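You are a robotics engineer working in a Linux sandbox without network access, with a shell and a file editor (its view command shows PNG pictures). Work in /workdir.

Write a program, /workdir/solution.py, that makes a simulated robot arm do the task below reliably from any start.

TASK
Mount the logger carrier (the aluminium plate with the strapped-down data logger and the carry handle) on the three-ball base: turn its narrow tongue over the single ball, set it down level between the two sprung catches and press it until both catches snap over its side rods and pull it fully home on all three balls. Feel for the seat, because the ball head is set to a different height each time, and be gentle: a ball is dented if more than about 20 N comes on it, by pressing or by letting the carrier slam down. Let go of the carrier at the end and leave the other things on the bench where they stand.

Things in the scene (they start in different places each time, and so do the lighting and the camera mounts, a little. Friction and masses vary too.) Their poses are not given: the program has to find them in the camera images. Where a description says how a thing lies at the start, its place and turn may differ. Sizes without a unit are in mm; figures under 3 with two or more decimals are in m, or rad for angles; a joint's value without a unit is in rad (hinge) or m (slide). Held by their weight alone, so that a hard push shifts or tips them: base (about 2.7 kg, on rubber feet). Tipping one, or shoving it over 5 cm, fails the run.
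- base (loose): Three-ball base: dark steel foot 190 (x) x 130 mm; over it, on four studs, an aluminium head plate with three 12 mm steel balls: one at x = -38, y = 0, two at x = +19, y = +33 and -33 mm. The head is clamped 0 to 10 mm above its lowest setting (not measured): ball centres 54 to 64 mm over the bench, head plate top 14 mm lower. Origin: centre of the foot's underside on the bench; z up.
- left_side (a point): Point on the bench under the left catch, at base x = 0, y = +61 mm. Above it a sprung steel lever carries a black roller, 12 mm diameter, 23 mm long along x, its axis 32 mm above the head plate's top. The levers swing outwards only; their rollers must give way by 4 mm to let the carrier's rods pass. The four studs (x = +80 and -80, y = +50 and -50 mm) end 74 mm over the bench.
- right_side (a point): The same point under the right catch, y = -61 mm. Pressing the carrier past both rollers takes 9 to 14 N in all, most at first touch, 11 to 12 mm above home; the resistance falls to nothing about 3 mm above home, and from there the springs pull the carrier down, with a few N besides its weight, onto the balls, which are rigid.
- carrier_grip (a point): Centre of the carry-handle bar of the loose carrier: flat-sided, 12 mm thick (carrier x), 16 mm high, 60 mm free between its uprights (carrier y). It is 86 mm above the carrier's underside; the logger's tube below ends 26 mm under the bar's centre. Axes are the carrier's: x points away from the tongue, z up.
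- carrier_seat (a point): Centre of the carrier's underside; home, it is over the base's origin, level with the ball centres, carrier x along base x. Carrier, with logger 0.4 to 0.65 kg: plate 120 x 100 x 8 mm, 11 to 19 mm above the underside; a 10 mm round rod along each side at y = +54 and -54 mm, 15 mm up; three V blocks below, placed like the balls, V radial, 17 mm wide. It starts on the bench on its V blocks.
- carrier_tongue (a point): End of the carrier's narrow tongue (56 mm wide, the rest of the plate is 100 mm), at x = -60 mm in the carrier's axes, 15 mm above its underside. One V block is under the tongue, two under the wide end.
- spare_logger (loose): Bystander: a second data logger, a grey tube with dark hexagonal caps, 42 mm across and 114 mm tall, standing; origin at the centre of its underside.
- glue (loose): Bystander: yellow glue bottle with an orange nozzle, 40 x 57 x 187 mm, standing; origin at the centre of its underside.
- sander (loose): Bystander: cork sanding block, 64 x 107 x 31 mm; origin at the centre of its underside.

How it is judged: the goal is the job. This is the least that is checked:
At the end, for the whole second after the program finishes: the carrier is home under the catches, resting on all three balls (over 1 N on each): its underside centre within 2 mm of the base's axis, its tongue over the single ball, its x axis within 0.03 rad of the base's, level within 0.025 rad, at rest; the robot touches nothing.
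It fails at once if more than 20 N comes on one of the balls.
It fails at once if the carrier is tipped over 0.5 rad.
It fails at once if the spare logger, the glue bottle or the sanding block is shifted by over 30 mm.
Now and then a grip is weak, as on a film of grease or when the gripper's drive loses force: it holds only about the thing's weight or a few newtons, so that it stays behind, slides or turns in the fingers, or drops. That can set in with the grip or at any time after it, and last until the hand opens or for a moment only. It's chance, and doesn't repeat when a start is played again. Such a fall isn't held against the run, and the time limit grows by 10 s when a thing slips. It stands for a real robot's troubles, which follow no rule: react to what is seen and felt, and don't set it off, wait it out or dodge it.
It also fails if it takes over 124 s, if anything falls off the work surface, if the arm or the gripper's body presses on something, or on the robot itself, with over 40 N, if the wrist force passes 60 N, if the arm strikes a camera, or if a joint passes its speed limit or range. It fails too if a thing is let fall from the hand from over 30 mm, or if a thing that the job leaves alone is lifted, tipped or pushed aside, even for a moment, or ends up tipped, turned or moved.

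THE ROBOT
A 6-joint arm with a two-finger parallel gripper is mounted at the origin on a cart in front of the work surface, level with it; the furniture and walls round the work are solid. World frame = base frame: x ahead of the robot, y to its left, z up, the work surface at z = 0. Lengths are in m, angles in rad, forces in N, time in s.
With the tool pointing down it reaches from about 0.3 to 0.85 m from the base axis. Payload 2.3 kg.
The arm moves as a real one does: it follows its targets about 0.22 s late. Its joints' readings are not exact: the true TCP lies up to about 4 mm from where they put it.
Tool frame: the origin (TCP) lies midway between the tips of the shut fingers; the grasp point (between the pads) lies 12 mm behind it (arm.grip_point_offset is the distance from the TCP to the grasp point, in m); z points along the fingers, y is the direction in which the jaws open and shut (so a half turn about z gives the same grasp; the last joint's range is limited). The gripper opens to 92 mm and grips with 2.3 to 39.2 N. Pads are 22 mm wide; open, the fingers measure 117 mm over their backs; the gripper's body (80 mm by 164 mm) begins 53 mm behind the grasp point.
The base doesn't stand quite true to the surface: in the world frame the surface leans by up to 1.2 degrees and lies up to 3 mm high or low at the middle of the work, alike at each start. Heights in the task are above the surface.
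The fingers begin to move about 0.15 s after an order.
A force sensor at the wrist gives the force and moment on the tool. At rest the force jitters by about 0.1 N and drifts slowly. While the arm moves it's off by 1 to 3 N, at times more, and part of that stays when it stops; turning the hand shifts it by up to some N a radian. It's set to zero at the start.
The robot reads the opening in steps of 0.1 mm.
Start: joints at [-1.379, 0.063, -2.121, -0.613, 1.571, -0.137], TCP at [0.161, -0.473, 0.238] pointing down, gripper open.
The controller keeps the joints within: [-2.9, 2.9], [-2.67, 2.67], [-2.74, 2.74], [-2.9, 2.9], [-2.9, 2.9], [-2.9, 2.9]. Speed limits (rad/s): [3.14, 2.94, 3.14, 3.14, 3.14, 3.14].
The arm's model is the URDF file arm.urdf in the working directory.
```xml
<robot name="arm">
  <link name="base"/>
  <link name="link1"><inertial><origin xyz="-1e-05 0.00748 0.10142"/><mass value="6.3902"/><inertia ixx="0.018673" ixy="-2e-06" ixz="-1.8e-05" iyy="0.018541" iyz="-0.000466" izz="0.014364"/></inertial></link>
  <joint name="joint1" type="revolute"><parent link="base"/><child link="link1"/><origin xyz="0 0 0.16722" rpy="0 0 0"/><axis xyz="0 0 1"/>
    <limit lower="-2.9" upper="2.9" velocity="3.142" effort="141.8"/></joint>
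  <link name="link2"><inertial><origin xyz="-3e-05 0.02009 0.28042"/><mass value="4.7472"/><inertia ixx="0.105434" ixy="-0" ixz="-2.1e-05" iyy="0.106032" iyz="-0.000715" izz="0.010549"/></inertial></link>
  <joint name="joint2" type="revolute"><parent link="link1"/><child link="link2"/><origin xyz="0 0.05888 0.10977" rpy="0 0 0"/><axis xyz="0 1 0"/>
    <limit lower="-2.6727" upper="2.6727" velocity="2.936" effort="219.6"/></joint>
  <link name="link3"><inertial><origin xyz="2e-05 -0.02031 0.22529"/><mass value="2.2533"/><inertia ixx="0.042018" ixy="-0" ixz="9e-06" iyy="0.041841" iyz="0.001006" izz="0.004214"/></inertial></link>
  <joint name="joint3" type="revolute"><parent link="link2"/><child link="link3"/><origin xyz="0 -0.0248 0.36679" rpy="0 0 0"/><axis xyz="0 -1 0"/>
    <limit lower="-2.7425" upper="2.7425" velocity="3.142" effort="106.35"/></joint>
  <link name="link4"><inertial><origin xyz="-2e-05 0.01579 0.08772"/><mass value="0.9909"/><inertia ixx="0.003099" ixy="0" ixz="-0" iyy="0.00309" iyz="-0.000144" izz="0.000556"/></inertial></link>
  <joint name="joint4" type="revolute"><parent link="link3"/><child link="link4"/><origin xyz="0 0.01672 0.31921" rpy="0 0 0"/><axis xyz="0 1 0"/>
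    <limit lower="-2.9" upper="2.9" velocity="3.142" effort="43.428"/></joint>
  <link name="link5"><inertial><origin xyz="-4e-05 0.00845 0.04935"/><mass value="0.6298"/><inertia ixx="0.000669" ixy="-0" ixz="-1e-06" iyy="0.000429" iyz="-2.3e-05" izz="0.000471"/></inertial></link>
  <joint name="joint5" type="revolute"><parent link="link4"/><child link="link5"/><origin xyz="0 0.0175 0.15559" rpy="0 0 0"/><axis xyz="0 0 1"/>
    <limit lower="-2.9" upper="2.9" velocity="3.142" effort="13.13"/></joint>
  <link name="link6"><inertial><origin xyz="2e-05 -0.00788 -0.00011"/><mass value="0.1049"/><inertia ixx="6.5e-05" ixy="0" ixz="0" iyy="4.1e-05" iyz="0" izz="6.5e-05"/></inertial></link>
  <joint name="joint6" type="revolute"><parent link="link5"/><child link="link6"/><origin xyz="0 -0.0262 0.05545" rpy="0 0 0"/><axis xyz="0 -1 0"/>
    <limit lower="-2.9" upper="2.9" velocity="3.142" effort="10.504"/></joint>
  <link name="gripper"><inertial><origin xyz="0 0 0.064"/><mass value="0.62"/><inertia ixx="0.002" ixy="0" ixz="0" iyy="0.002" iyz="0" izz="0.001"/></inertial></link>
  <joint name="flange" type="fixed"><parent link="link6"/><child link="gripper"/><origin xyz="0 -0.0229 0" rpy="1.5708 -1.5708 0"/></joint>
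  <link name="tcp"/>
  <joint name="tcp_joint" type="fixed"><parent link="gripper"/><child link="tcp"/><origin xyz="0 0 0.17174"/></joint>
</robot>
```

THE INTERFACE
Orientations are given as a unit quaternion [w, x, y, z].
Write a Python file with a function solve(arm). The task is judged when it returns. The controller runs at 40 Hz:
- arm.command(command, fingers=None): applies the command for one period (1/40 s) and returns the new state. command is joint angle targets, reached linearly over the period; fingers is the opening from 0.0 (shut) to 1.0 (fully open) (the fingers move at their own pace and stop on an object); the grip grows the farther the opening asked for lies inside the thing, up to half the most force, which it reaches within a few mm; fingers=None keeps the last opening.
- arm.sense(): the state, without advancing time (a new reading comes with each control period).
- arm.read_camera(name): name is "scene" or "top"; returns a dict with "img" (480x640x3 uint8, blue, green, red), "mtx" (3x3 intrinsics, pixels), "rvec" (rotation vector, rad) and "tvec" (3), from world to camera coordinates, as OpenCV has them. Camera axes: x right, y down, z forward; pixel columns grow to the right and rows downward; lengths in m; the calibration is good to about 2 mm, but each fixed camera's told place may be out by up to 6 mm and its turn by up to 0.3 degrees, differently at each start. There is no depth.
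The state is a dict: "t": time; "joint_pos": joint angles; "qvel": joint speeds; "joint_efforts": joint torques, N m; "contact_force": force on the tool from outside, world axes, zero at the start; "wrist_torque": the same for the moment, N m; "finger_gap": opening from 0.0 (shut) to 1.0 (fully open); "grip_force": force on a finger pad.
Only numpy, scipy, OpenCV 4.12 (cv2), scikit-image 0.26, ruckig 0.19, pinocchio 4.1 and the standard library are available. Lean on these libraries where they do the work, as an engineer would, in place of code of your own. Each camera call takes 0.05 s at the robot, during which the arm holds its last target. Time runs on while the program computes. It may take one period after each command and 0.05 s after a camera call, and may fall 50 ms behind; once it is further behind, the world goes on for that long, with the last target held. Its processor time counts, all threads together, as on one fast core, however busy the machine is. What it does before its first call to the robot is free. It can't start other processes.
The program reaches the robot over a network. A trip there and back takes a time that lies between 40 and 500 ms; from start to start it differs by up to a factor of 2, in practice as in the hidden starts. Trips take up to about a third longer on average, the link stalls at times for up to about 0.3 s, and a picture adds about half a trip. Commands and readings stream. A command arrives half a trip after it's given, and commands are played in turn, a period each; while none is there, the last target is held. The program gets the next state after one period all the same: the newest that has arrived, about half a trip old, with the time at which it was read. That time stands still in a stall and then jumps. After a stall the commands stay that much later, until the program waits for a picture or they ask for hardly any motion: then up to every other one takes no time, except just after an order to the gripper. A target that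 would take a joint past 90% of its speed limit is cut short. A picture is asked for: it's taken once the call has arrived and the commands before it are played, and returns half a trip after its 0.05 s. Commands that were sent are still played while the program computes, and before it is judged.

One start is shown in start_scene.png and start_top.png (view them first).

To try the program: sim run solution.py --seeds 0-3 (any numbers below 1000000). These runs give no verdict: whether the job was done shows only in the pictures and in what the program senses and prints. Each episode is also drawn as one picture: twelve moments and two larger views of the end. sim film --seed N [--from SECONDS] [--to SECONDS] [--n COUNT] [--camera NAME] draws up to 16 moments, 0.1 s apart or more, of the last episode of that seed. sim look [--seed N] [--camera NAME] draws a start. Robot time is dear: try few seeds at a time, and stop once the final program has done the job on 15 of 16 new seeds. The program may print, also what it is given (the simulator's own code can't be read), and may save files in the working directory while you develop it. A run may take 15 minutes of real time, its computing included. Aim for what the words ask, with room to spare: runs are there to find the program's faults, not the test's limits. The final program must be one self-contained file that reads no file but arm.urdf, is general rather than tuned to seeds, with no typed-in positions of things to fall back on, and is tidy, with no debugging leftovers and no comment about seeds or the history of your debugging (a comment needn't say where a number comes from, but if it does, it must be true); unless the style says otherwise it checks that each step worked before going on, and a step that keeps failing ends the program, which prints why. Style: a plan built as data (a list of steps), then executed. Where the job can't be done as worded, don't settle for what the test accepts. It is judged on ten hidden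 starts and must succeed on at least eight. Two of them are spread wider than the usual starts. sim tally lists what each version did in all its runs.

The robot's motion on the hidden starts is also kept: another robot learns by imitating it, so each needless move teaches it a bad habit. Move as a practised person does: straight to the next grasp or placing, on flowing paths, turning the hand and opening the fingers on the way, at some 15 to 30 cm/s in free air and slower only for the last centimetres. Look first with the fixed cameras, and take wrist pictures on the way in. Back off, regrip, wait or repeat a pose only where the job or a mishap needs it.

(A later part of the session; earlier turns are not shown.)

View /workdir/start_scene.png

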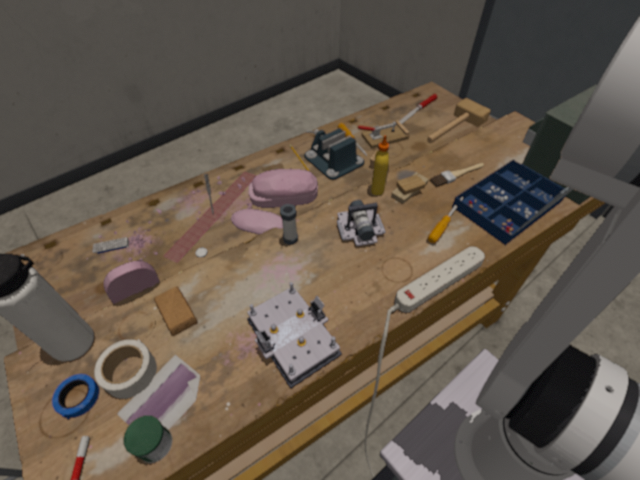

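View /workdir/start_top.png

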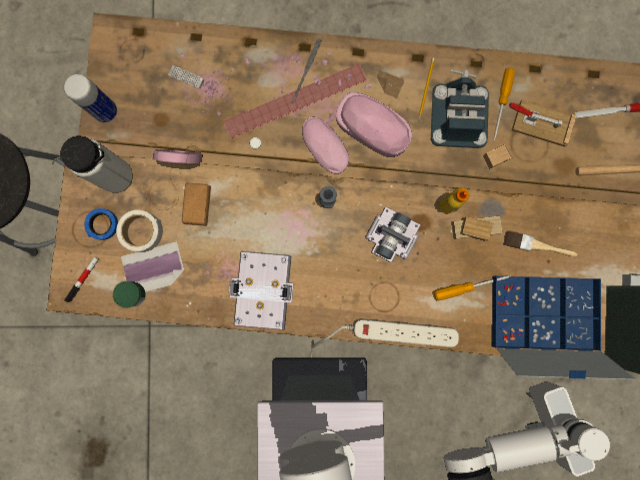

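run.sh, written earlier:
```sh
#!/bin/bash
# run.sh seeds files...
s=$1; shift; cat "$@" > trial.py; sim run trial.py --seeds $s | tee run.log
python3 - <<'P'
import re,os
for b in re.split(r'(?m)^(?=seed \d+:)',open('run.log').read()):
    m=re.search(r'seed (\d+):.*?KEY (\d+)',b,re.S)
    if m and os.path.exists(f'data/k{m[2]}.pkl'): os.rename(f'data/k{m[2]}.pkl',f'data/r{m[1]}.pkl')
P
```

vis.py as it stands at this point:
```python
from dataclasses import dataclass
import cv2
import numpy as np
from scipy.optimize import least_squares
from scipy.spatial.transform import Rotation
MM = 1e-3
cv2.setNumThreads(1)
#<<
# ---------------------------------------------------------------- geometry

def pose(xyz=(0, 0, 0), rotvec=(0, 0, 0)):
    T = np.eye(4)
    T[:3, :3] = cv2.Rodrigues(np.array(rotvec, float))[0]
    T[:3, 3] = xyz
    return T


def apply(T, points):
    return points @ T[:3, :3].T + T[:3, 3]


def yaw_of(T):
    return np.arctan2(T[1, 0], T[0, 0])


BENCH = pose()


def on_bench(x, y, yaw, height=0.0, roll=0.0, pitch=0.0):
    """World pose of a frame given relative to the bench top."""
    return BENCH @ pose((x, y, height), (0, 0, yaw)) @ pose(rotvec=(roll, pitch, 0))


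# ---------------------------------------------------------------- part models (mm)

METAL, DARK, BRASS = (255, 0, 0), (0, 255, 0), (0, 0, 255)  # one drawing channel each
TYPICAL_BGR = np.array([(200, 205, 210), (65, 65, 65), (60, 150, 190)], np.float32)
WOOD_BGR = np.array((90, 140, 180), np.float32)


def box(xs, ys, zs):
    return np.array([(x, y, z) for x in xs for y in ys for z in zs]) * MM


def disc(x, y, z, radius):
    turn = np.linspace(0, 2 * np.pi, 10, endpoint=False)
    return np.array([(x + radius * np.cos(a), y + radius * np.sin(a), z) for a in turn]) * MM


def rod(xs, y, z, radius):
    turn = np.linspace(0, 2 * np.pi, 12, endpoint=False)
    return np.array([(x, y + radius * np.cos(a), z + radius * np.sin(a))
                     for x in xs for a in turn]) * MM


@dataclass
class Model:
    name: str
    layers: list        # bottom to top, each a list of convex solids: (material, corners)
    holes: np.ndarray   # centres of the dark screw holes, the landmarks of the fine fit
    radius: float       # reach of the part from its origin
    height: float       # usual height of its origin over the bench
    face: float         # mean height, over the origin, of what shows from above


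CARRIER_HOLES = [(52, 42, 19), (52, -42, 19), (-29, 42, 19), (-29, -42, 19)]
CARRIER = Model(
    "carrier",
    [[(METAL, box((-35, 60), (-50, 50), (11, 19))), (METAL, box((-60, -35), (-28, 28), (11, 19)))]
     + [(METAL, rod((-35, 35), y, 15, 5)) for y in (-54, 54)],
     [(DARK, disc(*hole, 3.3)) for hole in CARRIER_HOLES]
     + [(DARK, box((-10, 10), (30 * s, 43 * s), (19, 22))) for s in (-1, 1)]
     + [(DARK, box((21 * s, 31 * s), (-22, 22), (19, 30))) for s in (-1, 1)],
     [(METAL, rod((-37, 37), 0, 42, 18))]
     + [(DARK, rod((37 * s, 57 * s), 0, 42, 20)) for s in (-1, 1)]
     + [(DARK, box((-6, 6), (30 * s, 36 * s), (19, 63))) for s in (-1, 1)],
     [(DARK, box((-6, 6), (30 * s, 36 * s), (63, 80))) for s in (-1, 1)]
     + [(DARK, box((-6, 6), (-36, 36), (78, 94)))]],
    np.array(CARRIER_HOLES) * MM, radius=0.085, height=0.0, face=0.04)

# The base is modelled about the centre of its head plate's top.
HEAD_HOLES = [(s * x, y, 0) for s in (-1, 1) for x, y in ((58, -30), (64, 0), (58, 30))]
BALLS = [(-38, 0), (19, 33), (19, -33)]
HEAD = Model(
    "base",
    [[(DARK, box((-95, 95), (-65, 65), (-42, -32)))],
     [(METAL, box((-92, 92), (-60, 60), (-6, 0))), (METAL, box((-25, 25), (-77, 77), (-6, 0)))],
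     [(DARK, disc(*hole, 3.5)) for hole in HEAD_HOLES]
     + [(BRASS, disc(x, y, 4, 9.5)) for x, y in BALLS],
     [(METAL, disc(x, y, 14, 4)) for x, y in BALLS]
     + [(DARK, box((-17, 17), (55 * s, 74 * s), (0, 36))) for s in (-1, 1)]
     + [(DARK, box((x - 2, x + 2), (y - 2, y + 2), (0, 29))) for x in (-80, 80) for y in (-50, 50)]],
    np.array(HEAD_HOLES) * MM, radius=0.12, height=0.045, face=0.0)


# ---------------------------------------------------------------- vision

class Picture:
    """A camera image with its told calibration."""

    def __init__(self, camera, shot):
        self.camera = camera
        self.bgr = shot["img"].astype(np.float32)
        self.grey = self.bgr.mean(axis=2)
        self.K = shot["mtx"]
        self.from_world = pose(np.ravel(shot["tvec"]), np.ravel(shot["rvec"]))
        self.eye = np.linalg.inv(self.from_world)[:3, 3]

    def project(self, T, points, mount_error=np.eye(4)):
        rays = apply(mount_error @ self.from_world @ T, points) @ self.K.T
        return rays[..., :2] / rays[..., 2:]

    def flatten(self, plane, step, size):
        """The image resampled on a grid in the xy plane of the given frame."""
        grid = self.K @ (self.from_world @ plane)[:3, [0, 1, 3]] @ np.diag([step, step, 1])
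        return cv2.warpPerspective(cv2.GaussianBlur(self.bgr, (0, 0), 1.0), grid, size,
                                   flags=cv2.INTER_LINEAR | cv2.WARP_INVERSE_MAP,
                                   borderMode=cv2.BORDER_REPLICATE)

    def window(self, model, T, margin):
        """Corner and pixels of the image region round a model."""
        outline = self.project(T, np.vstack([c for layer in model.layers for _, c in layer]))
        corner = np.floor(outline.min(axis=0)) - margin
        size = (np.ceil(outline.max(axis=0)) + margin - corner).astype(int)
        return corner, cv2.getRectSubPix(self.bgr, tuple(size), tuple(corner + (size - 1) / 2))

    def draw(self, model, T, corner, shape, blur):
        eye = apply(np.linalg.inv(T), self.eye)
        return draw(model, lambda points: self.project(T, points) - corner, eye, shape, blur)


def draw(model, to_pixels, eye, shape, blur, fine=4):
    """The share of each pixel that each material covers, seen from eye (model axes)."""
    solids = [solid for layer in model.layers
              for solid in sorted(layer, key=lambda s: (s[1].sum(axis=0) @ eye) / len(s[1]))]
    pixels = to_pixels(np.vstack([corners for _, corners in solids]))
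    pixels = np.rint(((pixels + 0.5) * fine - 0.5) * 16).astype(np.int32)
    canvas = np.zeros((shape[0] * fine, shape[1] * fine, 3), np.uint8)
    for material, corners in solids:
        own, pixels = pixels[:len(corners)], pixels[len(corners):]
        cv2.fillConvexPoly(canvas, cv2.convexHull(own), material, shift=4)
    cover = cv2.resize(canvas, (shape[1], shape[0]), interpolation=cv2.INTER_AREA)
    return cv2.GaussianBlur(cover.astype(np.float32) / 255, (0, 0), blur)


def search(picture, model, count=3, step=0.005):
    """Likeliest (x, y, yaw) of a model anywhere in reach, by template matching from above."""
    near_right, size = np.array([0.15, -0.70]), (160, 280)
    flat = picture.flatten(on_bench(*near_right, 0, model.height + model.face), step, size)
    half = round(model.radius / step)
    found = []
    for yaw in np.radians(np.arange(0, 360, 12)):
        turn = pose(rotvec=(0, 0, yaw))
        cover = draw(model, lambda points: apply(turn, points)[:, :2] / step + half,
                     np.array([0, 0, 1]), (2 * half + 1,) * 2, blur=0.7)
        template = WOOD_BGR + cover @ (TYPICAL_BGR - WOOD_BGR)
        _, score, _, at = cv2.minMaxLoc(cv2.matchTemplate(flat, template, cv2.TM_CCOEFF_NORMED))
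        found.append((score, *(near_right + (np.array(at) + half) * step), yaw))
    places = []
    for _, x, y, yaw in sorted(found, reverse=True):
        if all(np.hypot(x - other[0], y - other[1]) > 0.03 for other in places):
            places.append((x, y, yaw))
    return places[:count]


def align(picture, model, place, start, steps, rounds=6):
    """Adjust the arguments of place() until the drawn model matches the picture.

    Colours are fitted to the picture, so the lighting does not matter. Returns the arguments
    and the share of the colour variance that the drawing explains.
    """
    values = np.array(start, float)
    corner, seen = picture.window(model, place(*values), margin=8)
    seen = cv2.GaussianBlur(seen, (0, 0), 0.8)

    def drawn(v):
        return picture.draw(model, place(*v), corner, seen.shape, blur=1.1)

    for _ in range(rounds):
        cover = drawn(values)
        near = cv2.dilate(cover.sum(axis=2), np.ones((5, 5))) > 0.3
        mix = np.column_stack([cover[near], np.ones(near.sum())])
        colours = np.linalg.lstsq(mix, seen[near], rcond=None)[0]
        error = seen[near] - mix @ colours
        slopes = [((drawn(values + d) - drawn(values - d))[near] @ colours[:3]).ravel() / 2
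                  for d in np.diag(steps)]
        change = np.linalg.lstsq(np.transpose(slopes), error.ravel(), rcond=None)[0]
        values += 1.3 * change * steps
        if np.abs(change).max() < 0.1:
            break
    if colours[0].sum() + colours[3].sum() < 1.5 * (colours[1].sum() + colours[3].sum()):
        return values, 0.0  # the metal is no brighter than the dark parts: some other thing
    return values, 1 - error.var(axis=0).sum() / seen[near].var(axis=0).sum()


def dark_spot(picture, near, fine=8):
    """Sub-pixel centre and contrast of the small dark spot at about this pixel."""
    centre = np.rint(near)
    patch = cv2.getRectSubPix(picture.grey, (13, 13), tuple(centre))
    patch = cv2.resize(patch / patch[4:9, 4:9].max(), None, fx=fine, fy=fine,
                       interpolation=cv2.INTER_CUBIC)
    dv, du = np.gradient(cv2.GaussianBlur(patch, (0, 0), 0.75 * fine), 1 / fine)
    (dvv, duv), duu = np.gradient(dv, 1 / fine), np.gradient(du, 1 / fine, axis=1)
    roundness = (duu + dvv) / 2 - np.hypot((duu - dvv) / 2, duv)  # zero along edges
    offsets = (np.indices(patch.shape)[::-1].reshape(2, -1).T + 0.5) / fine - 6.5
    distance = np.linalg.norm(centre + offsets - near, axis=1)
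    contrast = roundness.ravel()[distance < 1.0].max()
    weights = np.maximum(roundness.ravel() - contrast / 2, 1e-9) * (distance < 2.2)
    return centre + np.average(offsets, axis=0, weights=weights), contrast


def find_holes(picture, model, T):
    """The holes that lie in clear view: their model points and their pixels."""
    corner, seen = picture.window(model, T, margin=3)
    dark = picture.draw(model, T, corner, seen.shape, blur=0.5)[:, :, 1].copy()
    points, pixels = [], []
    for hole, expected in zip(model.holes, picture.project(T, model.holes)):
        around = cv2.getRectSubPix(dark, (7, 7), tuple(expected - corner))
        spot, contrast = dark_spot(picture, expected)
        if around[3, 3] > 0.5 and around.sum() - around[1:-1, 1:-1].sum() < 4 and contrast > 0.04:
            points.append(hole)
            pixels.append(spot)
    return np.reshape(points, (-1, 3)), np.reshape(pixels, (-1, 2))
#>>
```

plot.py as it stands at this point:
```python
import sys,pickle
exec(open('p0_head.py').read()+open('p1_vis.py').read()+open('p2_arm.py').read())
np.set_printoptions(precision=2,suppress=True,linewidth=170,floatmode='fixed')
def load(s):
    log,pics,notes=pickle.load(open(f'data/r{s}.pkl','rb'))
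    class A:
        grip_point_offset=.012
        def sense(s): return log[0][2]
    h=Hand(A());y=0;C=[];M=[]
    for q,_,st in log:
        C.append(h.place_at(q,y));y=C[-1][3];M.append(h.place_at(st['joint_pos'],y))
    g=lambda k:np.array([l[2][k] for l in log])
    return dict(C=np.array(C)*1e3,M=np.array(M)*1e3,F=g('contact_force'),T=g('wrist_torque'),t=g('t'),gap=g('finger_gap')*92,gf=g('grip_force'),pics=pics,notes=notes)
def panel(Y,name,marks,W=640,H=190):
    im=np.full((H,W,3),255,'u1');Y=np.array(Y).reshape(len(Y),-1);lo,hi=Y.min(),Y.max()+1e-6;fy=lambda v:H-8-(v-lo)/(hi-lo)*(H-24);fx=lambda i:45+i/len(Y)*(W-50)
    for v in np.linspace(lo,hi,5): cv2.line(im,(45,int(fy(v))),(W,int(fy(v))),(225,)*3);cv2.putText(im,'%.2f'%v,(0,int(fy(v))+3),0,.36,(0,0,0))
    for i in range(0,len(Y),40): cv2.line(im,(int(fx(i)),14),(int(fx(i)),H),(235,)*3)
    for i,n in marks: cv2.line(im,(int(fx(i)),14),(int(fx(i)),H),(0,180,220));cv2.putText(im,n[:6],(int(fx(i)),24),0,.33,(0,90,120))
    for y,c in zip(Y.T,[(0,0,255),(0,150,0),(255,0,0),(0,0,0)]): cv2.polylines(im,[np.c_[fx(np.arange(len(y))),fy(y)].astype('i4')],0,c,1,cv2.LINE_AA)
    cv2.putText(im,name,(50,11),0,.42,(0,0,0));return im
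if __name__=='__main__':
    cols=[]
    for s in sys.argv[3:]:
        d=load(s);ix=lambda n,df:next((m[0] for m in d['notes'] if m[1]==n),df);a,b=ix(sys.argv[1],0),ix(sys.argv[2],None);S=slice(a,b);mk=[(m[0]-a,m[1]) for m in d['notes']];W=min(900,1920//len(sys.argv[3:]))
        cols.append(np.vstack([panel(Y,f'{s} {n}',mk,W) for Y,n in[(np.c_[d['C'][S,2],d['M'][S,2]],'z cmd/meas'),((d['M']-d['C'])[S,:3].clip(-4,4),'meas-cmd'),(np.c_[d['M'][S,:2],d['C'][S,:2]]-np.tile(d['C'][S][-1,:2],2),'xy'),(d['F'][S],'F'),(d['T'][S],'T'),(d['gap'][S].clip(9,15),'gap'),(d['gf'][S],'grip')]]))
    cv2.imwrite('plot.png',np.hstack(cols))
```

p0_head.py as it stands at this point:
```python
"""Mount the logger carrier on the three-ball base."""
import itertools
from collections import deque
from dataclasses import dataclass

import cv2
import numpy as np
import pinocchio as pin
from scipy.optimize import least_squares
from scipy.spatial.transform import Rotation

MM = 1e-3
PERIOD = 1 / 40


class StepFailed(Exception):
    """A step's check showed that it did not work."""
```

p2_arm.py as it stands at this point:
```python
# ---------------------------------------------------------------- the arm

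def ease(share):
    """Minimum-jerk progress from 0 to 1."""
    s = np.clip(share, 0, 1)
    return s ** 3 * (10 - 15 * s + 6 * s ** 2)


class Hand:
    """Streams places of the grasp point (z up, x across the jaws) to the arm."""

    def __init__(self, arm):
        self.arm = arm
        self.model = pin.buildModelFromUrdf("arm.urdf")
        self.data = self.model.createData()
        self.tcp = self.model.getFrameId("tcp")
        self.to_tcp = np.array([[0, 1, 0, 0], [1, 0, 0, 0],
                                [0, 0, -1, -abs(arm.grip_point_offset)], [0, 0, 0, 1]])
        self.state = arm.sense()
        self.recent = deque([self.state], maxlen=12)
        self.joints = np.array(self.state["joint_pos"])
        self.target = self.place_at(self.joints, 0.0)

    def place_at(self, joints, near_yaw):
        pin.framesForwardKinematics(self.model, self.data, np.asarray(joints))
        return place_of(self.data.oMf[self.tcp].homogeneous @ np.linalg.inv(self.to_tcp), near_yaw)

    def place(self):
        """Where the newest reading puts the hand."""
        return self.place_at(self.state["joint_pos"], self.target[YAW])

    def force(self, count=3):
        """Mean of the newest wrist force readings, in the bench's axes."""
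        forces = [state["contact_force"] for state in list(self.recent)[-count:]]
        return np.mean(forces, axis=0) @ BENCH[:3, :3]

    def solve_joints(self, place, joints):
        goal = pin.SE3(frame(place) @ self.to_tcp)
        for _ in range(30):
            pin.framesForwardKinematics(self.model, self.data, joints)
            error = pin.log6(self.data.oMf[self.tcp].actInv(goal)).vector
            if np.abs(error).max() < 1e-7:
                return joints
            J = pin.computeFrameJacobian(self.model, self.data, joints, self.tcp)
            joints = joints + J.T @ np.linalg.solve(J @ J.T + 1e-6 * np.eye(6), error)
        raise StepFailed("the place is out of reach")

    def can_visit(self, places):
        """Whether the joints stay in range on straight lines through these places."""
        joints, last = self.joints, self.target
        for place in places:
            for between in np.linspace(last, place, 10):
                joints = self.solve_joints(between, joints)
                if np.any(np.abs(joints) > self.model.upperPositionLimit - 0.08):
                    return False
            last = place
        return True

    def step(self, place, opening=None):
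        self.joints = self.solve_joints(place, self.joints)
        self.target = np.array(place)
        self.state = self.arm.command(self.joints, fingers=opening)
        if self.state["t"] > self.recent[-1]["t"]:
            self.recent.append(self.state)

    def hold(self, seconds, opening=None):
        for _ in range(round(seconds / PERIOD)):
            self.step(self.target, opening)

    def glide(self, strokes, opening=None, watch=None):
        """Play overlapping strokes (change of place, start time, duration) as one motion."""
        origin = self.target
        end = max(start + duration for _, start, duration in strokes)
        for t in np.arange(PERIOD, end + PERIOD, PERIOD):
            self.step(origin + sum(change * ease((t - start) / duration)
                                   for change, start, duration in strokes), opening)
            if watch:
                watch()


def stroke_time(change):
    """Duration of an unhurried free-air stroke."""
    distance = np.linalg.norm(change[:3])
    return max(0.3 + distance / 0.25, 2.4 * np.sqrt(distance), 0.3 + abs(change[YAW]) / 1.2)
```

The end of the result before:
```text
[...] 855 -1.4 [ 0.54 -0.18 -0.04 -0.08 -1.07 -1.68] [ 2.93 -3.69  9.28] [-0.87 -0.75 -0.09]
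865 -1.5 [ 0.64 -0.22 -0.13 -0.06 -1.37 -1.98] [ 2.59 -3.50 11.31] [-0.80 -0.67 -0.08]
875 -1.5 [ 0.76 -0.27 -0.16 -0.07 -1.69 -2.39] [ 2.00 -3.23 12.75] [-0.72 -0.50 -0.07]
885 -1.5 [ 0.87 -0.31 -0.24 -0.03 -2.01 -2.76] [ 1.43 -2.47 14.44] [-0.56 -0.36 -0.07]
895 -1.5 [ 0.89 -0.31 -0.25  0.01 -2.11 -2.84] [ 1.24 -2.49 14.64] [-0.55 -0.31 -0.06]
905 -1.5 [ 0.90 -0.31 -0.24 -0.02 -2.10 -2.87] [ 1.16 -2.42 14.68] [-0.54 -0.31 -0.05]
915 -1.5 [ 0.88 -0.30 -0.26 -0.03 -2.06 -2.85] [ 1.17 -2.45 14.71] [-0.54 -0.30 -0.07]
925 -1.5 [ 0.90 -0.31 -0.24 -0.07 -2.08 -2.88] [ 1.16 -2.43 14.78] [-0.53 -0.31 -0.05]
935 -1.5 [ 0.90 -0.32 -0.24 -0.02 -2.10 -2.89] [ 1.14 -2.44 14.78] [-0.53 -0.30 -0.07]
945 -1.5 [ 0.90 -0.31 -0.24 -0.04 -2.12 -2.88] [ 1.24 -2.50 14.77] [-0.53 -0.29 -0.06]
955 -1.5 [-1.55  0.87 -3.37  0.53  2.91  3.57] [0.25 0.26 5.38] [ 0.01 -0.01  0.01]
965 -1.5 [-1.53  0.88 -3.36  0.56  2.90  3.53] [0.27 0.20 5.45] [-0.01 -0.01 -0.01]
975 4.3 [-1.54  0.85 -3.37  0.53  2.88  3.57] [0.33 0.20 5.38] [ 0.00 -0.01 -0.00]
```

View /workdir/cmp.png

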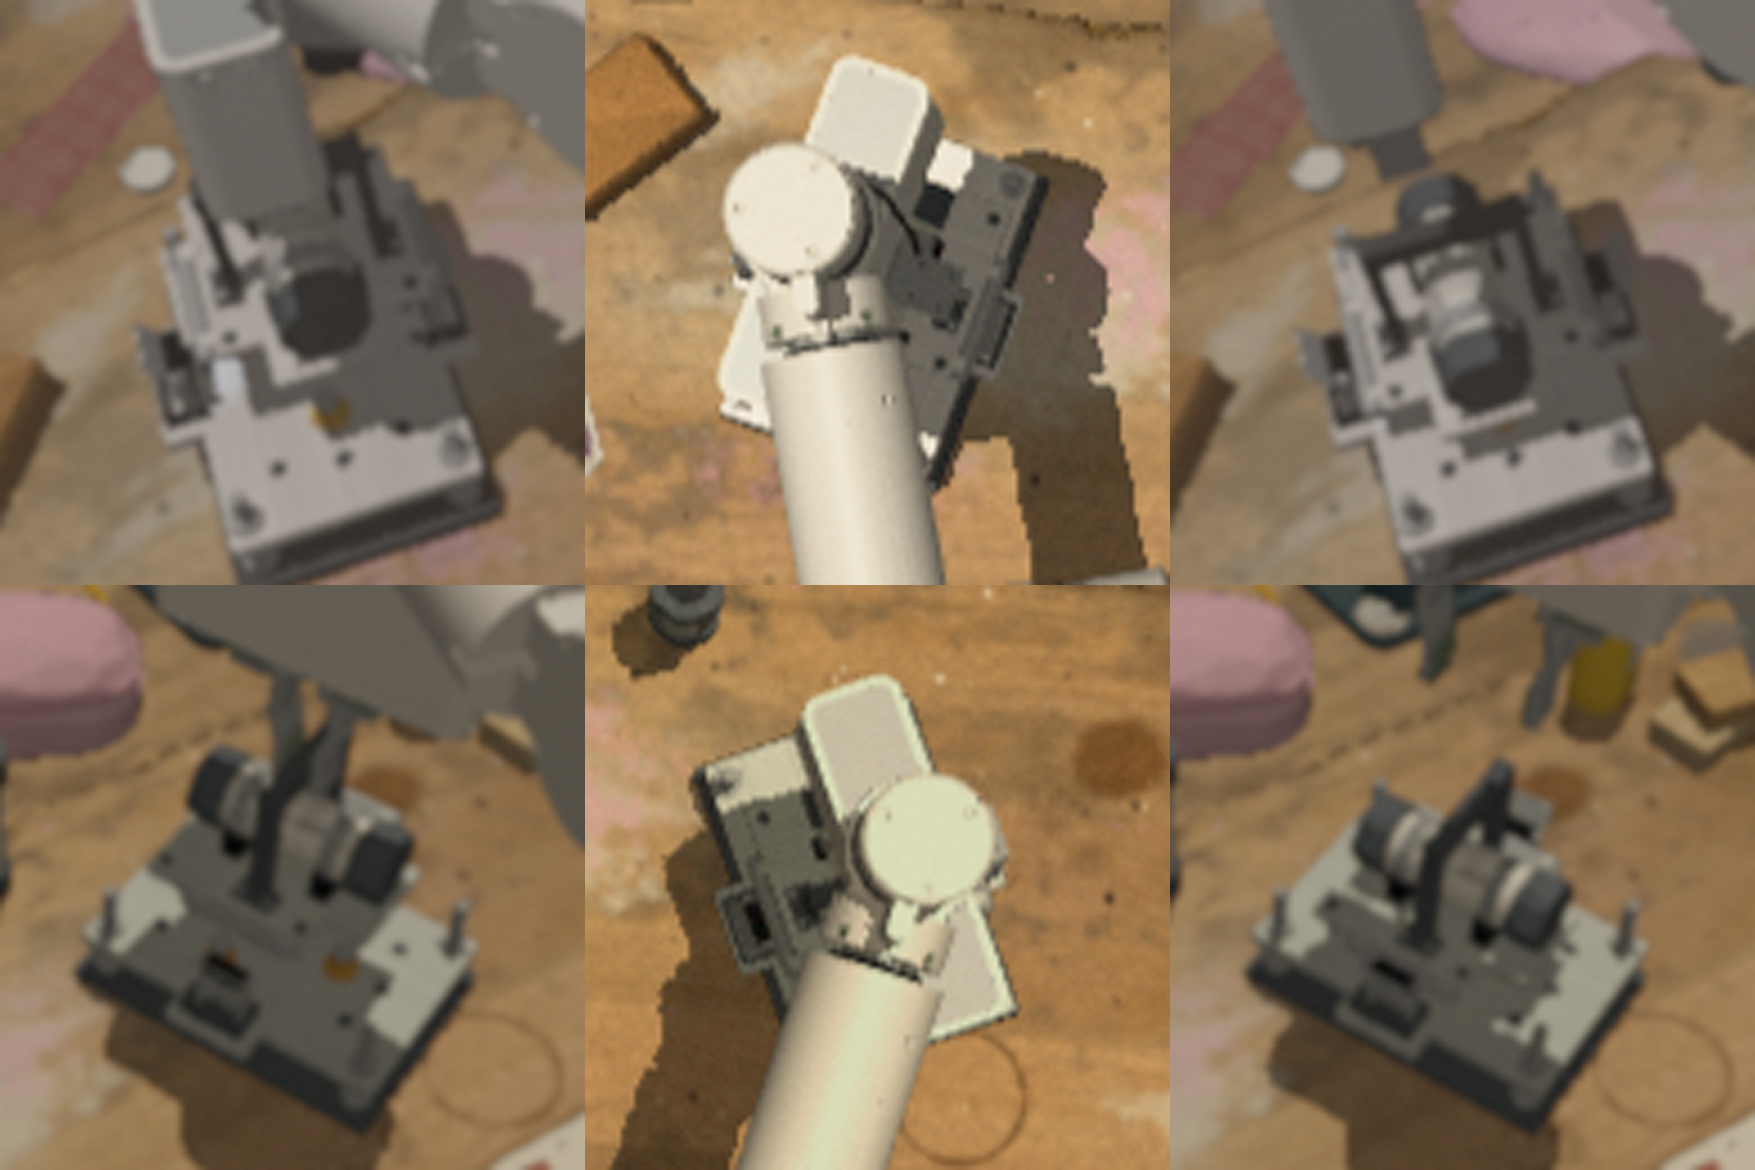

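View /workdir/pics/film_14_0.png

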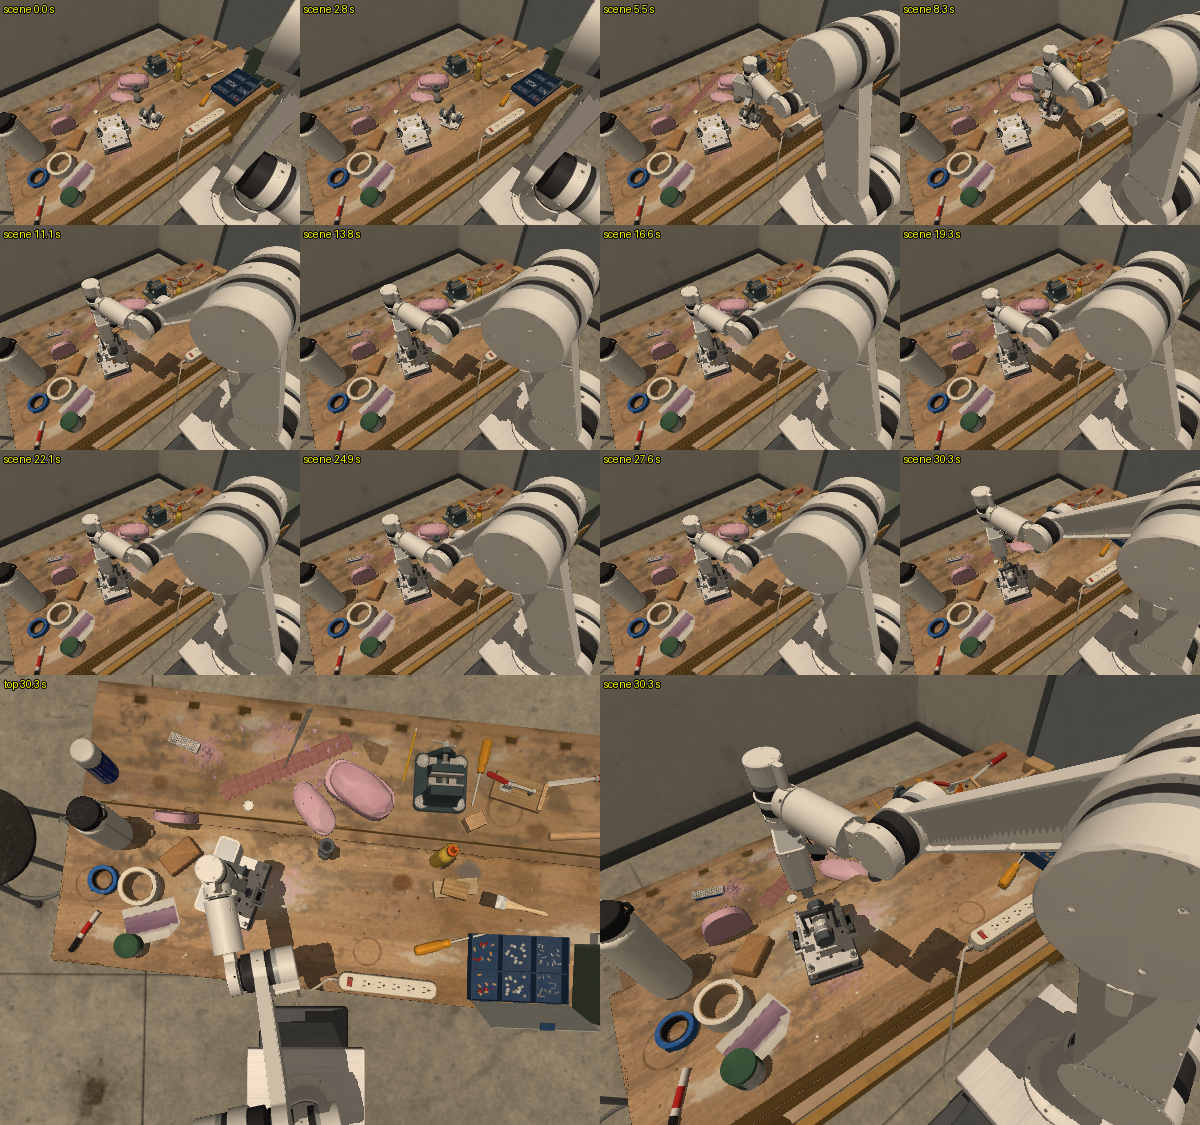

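```bash
cd /workdir; python3 - <<'E'
s=open('p1_vis.py').read()
a=s.index('def dark_spot');b=s.index('def find_holes')
s=s[:a]+'''def spottiness(shade, fine):
    """Response to small dark spots, zero along edges, on a grid finer than the pixels."""
    shade = cv2.resize(shade, None, fx=fine, fy=fine, interpolation=cv2.INTER_CUBIC)
    dv, du = np.gradient(cv2.GaussianBlur(shade, (0, 0), 0.75 * fine), 1 / fine)
    (dvv, duv), duu = np.gradient(dv, 1 / fine), np.gradient(du, 1 / fine, axis=1)
    return (duu + dvv) / 2 - np.hypot((duu - dvv) / 2, duv)


def dark_spot(picture, near, fine=8):
    """Sub-pixel centre and contrast of the small dark spot at about this pixel."""
    centre = np.rint(near)
    response = spottiness(cv2.getRectSubPix(picture.shade, (13, 13), tuple(centre)), fine)
    offsets = (np.indices(response.shape)[::-1].reshape(2, -1).T + 0.5) / fine - 6.5
    distance = np.linalg.norm(centre + offsets - near, axis=1)
    contrast = response.ravel()[distance < 1.0].max()
    weights = np.maximum(response.ravel() - contrast / 2, 1e-9) * (distance < 2.2)
    return centre + np.average(offsets, axis=0, weights=weights), contrast


'''+s[b:]
s=s.replace("self.grey = self.bgr.mean(axis=2)","self.shade = np.log(self.bgr.mean(axis=2) + 10)  # keeps its contrast in shadow")
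s+='''def track(pictures, model, expected, spread, fine=3):
    """Place of a part near an expected one, even if shaded or half hidden; also the hole count.

    Shifts within three spreads are rated by how well the dark parts and the holes line up.
    """
    axes = [np.arange(-n, n + 1) * MM for n in np.rint(3 * spread[:3] / MM)]
    shifts = np.stack(np.meshgrid(*axes), axis=-1).reshape(-1, 3)
    rating = -0.06 * np.log1p((shifts / spread[:3]) ** 2).sum(axis=1)
    T = frame(expected)
    centre = apply(T, model.holes.mean(axis=0))
    for picture in pictures:
        moves = (picture.project(np.eye(4), centre + shifts @ BENCH[:3, :3].T)
                 - picture.project(np.eye(4), centre))
        reach = int(np.abs(moves).max()) + 2
        corner, seen = picture.window(model, T, margin=reach + 2)
        shade = np.log(seen.mean(axis=2) + 10)
        drawn = -picture.draw(model, T, corner, seen.shape, blur=0.8)[:, :, 1]
        detail, pattern = (image - cv2.GaussianBlur(image, (0, 0), 2) for image in (shade, drawn))
        match = cv2.matchTemplate(detail, pattern[reach:-reach, reach:-reach], cv2.TM_CCOEFF_NORMED)
        rating += map_coordinates(match, (moves + reach).T[::-1], order=1)
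        spots = np.clip(spottiness(shade, fine), 0, 0.1)
        for hole in picture.project(T, model.holes) - corner:
            rating += map_coordinates(spots, ((hole + moves + 0.5) * fine - 0.5).T[::-1], order=1)
    rough = expected + np.pad(shifts[rating.argmax()], (0, 3))
    return refine(pictures, model, rough, expected, spread)


'''
open('p1_vis.py','w').write(s)
s=open('p0_head.py').read().replace("from scipy.opt","from scipy.ndimage import map_coordinates\nfrom scipy.opt");open('p0_head.py','w').write(s)
s=open('p2_arm.py').read()
s=s[:s.index('    def glide')]+'''    def glide(self, strokes, opening=None, check=None):
        """Play overlapping strokes (change of place, start time, duration) as one motion."""
        origin = self.target
        end = max(start + duration for _, start, duration in strokes)
        for t in np.arange(PERIOD, end + PERIOD, PERIOD):
            self.step(origin + sum(change * ease((t - start) / duration)
                                   for change, start, duration in strokes), opening)
            if check:
                check()

    def arch(self, goal, height, opening=None, check=None):
        """Rise to a height, cross over and sink to the goal, with the corners rounded."""
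        start = self.target
        height = max(height, start[Z], goal[Z])
        rise, sink = (height - start[Z]) * UP, (goal[Z] - height) * UP
        cross = goal - start - rise - sink
        swing = np.arctan2(goal[Y], goal[X]) - np.arctan2(start[Y], start[X])
        rising, sinking = stroke_time(rise), stroke_time(sink)
        crossing = max(stroke_time(cross), 0.3 + abs(cross[YAW] - swing) / 1.25)
        self.glide([(rise, 0, rising), (cross, 0.55 * rising, crossing),
                    (sink, 0.55 * rising + max(crossing - 0.45 * sinking, 0), sinking)],
                   opening, check)

    def brake(self):
        """Bring an interrupted motion smoothly to rest."""
        while np.abs(self.stride).max() > 0.2 * MM:
            self.step(self.target + 0.7 * self.stride)


def stroke_time(change):
    """Duration of a stroke in free air."""
    distance = np.linalg.norm(change[:3])
    return max(0.3 + distance / 0.24, 3.0 * np.sqrt(distance))


'''
s=s.replace("        self.target = np.array(place)\n","        self.stride, self.target = place - self.target, place\n")
s=s.replace("self.joints, 0.0)\n","self.joints, 0.0)\n        self.stride = np.zeros(6)\n")
open('p2_arm.py','w').write(s)
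E
cat > p3_job.py <<'E'
# ---------------------------------------------------------------- the steps

HANDLE = pose((0, 0, 86 * MM))  # the bar's centre on the carrier
HOME = 14 * MM           # carrier's underside over the head plate when seated
HOVER = 54 * MM          # the same, just clear of the catches
FIRST_TOUCH = 12 * MM    # height above home at which the rods meet the rollers
CARRY_HEIGHT = 0.22      # hand height that takes the carrier over the catches and spare logger
FREE_HEIGHT = 0.24       # hand height that takes the fingers over the glue bottle
FULL_GAP = 92 * MM
OPEN = 0.5               # finger opening for passing over the bar
PUSH_LIMIT = 18.0        # N, the most to ask of the catches
SEAT_PUSH = 9.0          # N, shared by the three balls

# Spreads (x, y, z, yaw, roll, pitch) of a part about its expected place.
UNMOVED = np.array([3, 3, 0.1, 10, 0.1, 0.1]) * MM
IN_HAND = np.array([7, 8, 0.7, 6, 6, 6]) * MM
SLIPPED = np.array([7, 8, 6, 30, 60, 30]) * MM
SEATED = np.array([3, 3, 1, 10, 10, 10]) * MM


class Job:
    """What is known of the scene, and the actions of the plan. Each checks its own result."""

    def __init__(self, arm):
        self.arm = arm
        self.hand = Hand(arm)
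        self.out_of_view = self.hand.target
        self.mounts = [np.eye(4)] * 2   # corrections to the cameras' told poses
        self.head = None                # place of the head plate's top
        self.carrier = None             # place of the carrier, as last known
        self.over_base = None           # place of the hand that holds the carrier over the base
        self.empty_force = None         # wrist reading with nothing in the hand

    def pictures(self):
        return [Picture(self.arm.read_camera(name), mount)
                for name, mount in zip(("top", "scene"), self.mounts)]

    def holding(self):
        state = self.hand.state
        return 9 * MM < state["finger_gap"] * FULL_GAP < 17 * MM and state["grip_force"] > 0.5

    def check_grip(self):
        if self.hand.state["finger_gap"] * FULL_GAP < 9 * MM:
            raise StepFailed("the handle slipped out of the fingers")

    def is_home(self):
        error = self.carrier - self.head - HOME * UP
        return (np.linalg.norm(error[:3]) < 2.5 * MM and abs(wrap(error[YAW])) < 0.03
                and np.hypot(*error[ROLL:]) < 0.03)

    def route_height(self, goal, far):
        """Height at which to cross to a goal: a short hop needs no climb."""
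        return far if np.hypot(*(goal - self.hand.target)[:2]) > 0.03 else goal[Z]

    def locate(self):
        self.mounts, self.head, self.carrier = survey(self.pictures())
        if abs(self.head[Z] - HEAD.height) > 9 * MM:
            raise StepFailed("the two cameras disagree about the base")

    def reach(self):
        """Go to the handle, from the side that needs least turning to finish the job."""
        hand = self.hand
        options = []
        for half_turns, laps in itertools.product(range(-3, 4), (-1, 0, 1)):
            turn = half_turns * np.pi
            grasp = place_of(frame(self.carrier) @ HANDLE @ pose(rotvec=(0, 0, turn)),
                             self.carrier[YAW] + turn)
            over_base = self.head + (HOVER + HANDLE[2, 3]) * UP
            loaded_turn = wrap(self.head[YAW] - self.carrier[YAW]) + 2 * np.pi * laps
            over_base[YAW] = grasp[YAW] + loaded_turn
            cost = abs(grasp[YAW] - hand.target[YAW]) + 2 * abs(loaded_turn)
            options.append((cost, grasp, over_base))
        for _, grasp, self.over_base in sorted(options, key=lambda option: option[0]):
            if hand.can_visit([grasp, self.over_base]):
                break
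        else:
            raise StepFailed("no grasp lies within the joints' range")
        hand.hold(PERIOD)
        self.empty_force = hand.force(1)

        def check_way():
            if np.linalg.norm(hand.force() - self.empty_force) > 12:
                raise StepFailed("the hand met something on its way to the handle")

        hand.arch(grasp, self.route_height(grasp, FREE_HEIGHT), OPEN, check_way)

    def grip(self):
        for t in np.arange(0, 2.5, PERIOD):
            self.hand.hold(PERIOD, OPEN * max(0.0, 1 - t / 0.5))
            if t > 0.5 and self.holding():
                return
        raise StepFailed("the fingers did not close on the handle")

    def carry(self):
        height = self.route_height(self.over_base, CARRY_HEIGHT)
        self.hand.arch(self.over_base, height, check=self.check_grip)
        self.hand.hold(0.15)

    def line_up(self):
        """See where the carrier really hangs, and bring it in between the catches."""
        hand = self.hand
        pictures = self.pictures()
        hand.hold(3 * PERIOD)
        self.check_grip()
        self.hanging_force = hand.force()
        if self.empty_force[Z] - self.hanging_force[Z] < 2:
            raise StepFailed("the carrier's weight is not on the hand")
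        wanted = self.head + HOVER * UP
        self.carrier, holes = track(pictures, CARRIER, wanted, IN_HAND)
        if holes < 4:
            slipped, more_holes = track(pictures, CARRIER, wanted - 4 * MM * UP, SLIPPED)
            if more_holes > max(holes, 2):
                self.carrier, holes = slipped, more_holes
        if holes < 2:
            raise StepFailed("the carrier is not to be seen over the base")
        error = wanted - self.carrier
        sink = error[Z] - (HOVER - HOME - FIRST_TOUCH - 4 * MM)
        hand.glide([(error * (1, 1, 0, 1, 0, 0), 0, 0.5), (sink * UP, 0.1, 0.8)],
                   check=self.check_grip)

    def feel_down(self, speed, limit):
        """One period of sinking that eases off towards a force limit and yields sideways.

        Returns the hand's height and the contact force.
        """
        hand = self.hand
        force = hand.force() - self.hanging_force
        sideways = force[:2] - np.clip(force[:2], -0.8, 0.8)
        velocity = np.zeros(6)
        velocity[:2] = np.clip(0.25 * MM * sideways, -2 * MM, 2 * MM)
        velocity[Z] = -speed * np.clip((limit - force[Z]) / 7, -1, 1)
        hand.step(hand.target + velocity * PERIOD)
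        self.check_grip()
        if force[Z] > PUSH_LIMIT + 6 or np.hypot(*force[:2]) > 15:
            raise StepFailed("the carrier is jammed")
        return hand.place()[Z], hand.force() - self.hanging_force

    def press(self):
        """Push until the rollers' resistance has risen and fallen away again."""
        hand = self.hand
        self.carrier = self.head + (HOME + FIRST_TOUCH) * UP
        self.seat_height = hand.target[Z] - 4 * MM - FIRST_TOUCH
        peak = 0.0
        for t in np.arange(0, 10, PERIOD):
            near_seat = hand.target[Z] < self.seat_height + 4 * MM
            height, force = self.feel_down((2 if near_seat else 6) * MM, PUSH_LIMIT)
            if not peak and force[Z] > 3.5:
                self.seat_height, peak = height - FIRST_TOUCH, force[Z]
            elif peak:
                peak = max(peak, force[Z])
                if peak > 6 and force[Z] < 0.45 * peak and height < self.seat_height + 8 * MM:
                    return
            if height < self.seat_height + 1 * MM:
                raise StepFailed("the hand went down but the catches did not snap")
        raise StepFailed("the carrier does not pass the catches")

    def seat(self):
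        """Lower the carrier slowly until the balls bear it, with little force sideways."""
        borne = 0.0
        for _ in np.arange(0, 10, PERIOD):
            height, force = self.feel_down(1.6 * MM, SEAT_PUSH)
            if height < self.seat_height - 4 * MM:
                raise StepFailed("the hand went down but met no seat")
            down = force[Z] > 0.75 * SEAT_PUSH and height < self.seat_height + 2 * MM
            borne = borne + PERIOD if down else 0.0
            if borne > (0.2 if np.hypot(*force[:2]) < 3 else 2.0):
                self.carrier = self.head + HOME * UP
                return
        raise StepFailed("the carrier stops short of its seat")

    def let_go(self):
        hand = self.hand
        for opening in np.linspace(0.1, OPEN, 16):
            hand.hold(PERIOD, opening)
        rise = max(FREE_HEIGHT - hand.target[Z], 0) * UP
        hand.glide([(rise, 0, stroke_time(rise))])
        if self.holding():
            raise StepFailed("the fingers did not open")

    def inspect(self):
        self.carrier, holes = track(self.pictures(), CARRIER, self.head + HOME * UP, SEATED)
        if holes < 2 or not self.is_home():
            raise StepFailed("the carrier is not seen at home")


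PLAN = [
    ("locate the parts", Job.locate),
    ("reach the handle", Job.reach),
    ("grip the handle", Job.grip),
    ("carry it over the base", Job.carry),
    ("line it up", Job.line_up),
    ("press it past the catches", Job.press),
    ("seat it on the balls", Job.seat),
    ("let go", Job.let_go),
    ("inspect the result", Job.inspect),
]


def solve(arm):
    cv2.setNumThreads(1)
    job = Job(arm)
    for name, action in PLAN:
        action(job)
E
cat > x_trace.py <<'E'

def _wrap(f):
    def g(job):
        job.arm.note(f.__name__,*( [job.head*1e3,job.carrier*1e3] if f.__name__=='reach' else []))
        r=f(job)
        if f.__name__=='seat':
            h=job.head[2]+.1;print('   seat: touch-based',round((job.seat_height-h)*1e3,1),'felt',round((job.hand.place()[2]-h)*1e3,1),job.hand.force()-job.hanging_force,'w',job.empty_force-job.hanging_force)
        return r
    return g
for _L in (PLAN,globals().get('RECOVERY',[])): _L[:]=[(n,_wrap(f)) for n,f in _L]
_track=track
def track(p,m,e,s):
    r=_track(p,m,e,s);print('   track',m.name,s[2],(r[0]-e)*1e3,r[1]);return r
E
cat > go.sh <<'E'
cat p0_head.py p1_vis.py p2_arm.py p3_job.py > solution.py
./run.sh $1 solution.py $2 x_trace.py x_log.py | grep -v -e KEY -e printed: | sed 's/peaks (.*):/peaks/' | awk '/^ +[0-9.]+ [a-z_]+$/{printf "%s",$0;next}{print}'
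E
bash go.sh 2-5; python3 plot.py press b 2 3 4 5
```

View /workdir/plot.png

```text
seed 2: ran (22.66 s, 0.89 s of it while the program computed)
  peaks {'wrist_N': 9.35, 'joint_speed': 0.6}
    0.00 locate    1.81 reach [ 540.   240.2   47.3 -286.7    0.     0. ] [  537.3  -104.8     0.  -3012.3     0.      0. ]
    5.17 grip    6.13 carry    9.17 line_up       track carrier 0.0007 [ 0.5 -1.8  0.5 -3.7 -0.1  1.6] 3
       track carrier 0.006 [ -0.6  -1.9   6.3 -14.2 -18.2  10.8] 3
    11.39 press    13.79 seat       seat: touch-based -0.6 felt -1.2 [-2.6  0.6 10.2] w [ 0.7 -0.5  6. ]
    18.56 let_go    19.89 inspect       track carrier 0.001 [-0.3  0.1 -0.2  0.6  1.2 -0.5] 4
seed 3: stopped at 2.08 s: the program stopped with an error, or used up its computing time (2.08 s, 0.79 s of it while the program computed)
  peaks {'wrist_N': 0.02, 'joint_speed': 0.0}
    Traceback (most recent call last):
      File "/workdir/trial.py", line 712, in solve
        try: _solve(r)
             ~~~~~~^^^
      File "/workdir/trial.py", line 683, in solve
        action(job)
        ~~~~~~^^^^^
      File "/workdir/trial.py", line 688, in g
        r=f(job)
      File "/workdir/trial.py", line 557, in reach
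        raise StepFailed("no grasp lies within the joints' range")
    program.StepFailed: no grasp lies within the joints' range
    0.00 locate    1.88 reach [518.9 -71.9  42.5  56.8   0.    0. ] [ 482.7  212.7    0.  2982.     0.     0. ]
seed 4: ran (23.99 s, 0.82 s of it while the program computed)
  peaks {'wrist_N': 10.83, 'joint_speed': 0.66}
    0.00 locate    2.02 reach [ 524.4  106.6   45.9 -293.6    0.     0. ] [ 534.3 -181.5    0.  2423.9    0.     0. ]
    5.17 grip    6.36 carry    10.30 line_up       track carrier 0.0007 [-5.8 -4.4  0.3 -5.   1.1  0.8] 5
    12.77 press    15.12 seat       seat: touch-based -0.2 felt -0.2 [-1.8  2.1  9.2] w [-0.  -0.8  5.3]
    19.68 let_go    21.01 inspect       track carrier 0.001 [-0.2  0.4  0.1  5.4  2.7  0.6] 6
seed 5: ran (24.25 s, 0.77 s of it while the program computed)
  peaks {'wrist_N': 10.24, 'joint_speed': 0.48}
    0.00 locate    2.06 reach [ 581.7 -163.9   51.2 -151.2    0.     0. ] [ 649.4  119.2    0.  1709.     0.     0. ]
    6.44 grip    7.50 carry    10.17 line_up       track carrier 0.0007 [-1.   1.9  0.6  0.3  2.1  0.2] 4
    12.69 press    14.94 seat       seat: touch-based 0.9 felt 0.3 [-2.6  0.8 10.3] w [-0.6  0.   5.6]
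    19.83 let_go    21.13 inspect       track carrier 0.001 [-0.4 -0.  -0.5 -3.5 -2.3  4.3] 4
seed 2 drawn, picture: /workdir/pics/film_18_2.png
seed 4 drawn, picture: /workdir/pics/film_18_4.png
seed 5 drawn, picture: /workdir/pics/film_18_5.png
4 run
Traceback (most recent call last):
  File "/workdir/plot.py", line 24, in <module>
    d=load(s);ix=lambda n,df:next((m[0] for m in d['notes'] if m[1]==n),df);a,b=ix(sys.argv[1],0),ix(sys.argv[2],None);S=slice(a,b);mk=[(m[0]-a,m[1]) for m in d['notes']];W=min(900,1920//len(sys.argv[3:]))
  File "/workdir/plot.py", line 9, in load
    h=Hand(A());y=0;C=[];M=[]
  File "<string>", line 394, in __init__
  File "/workdir/plot.py", line 8, in sense
    def sense(s): return log[0][2]
                         ~~~^^^
IndexError: list index out of range
```

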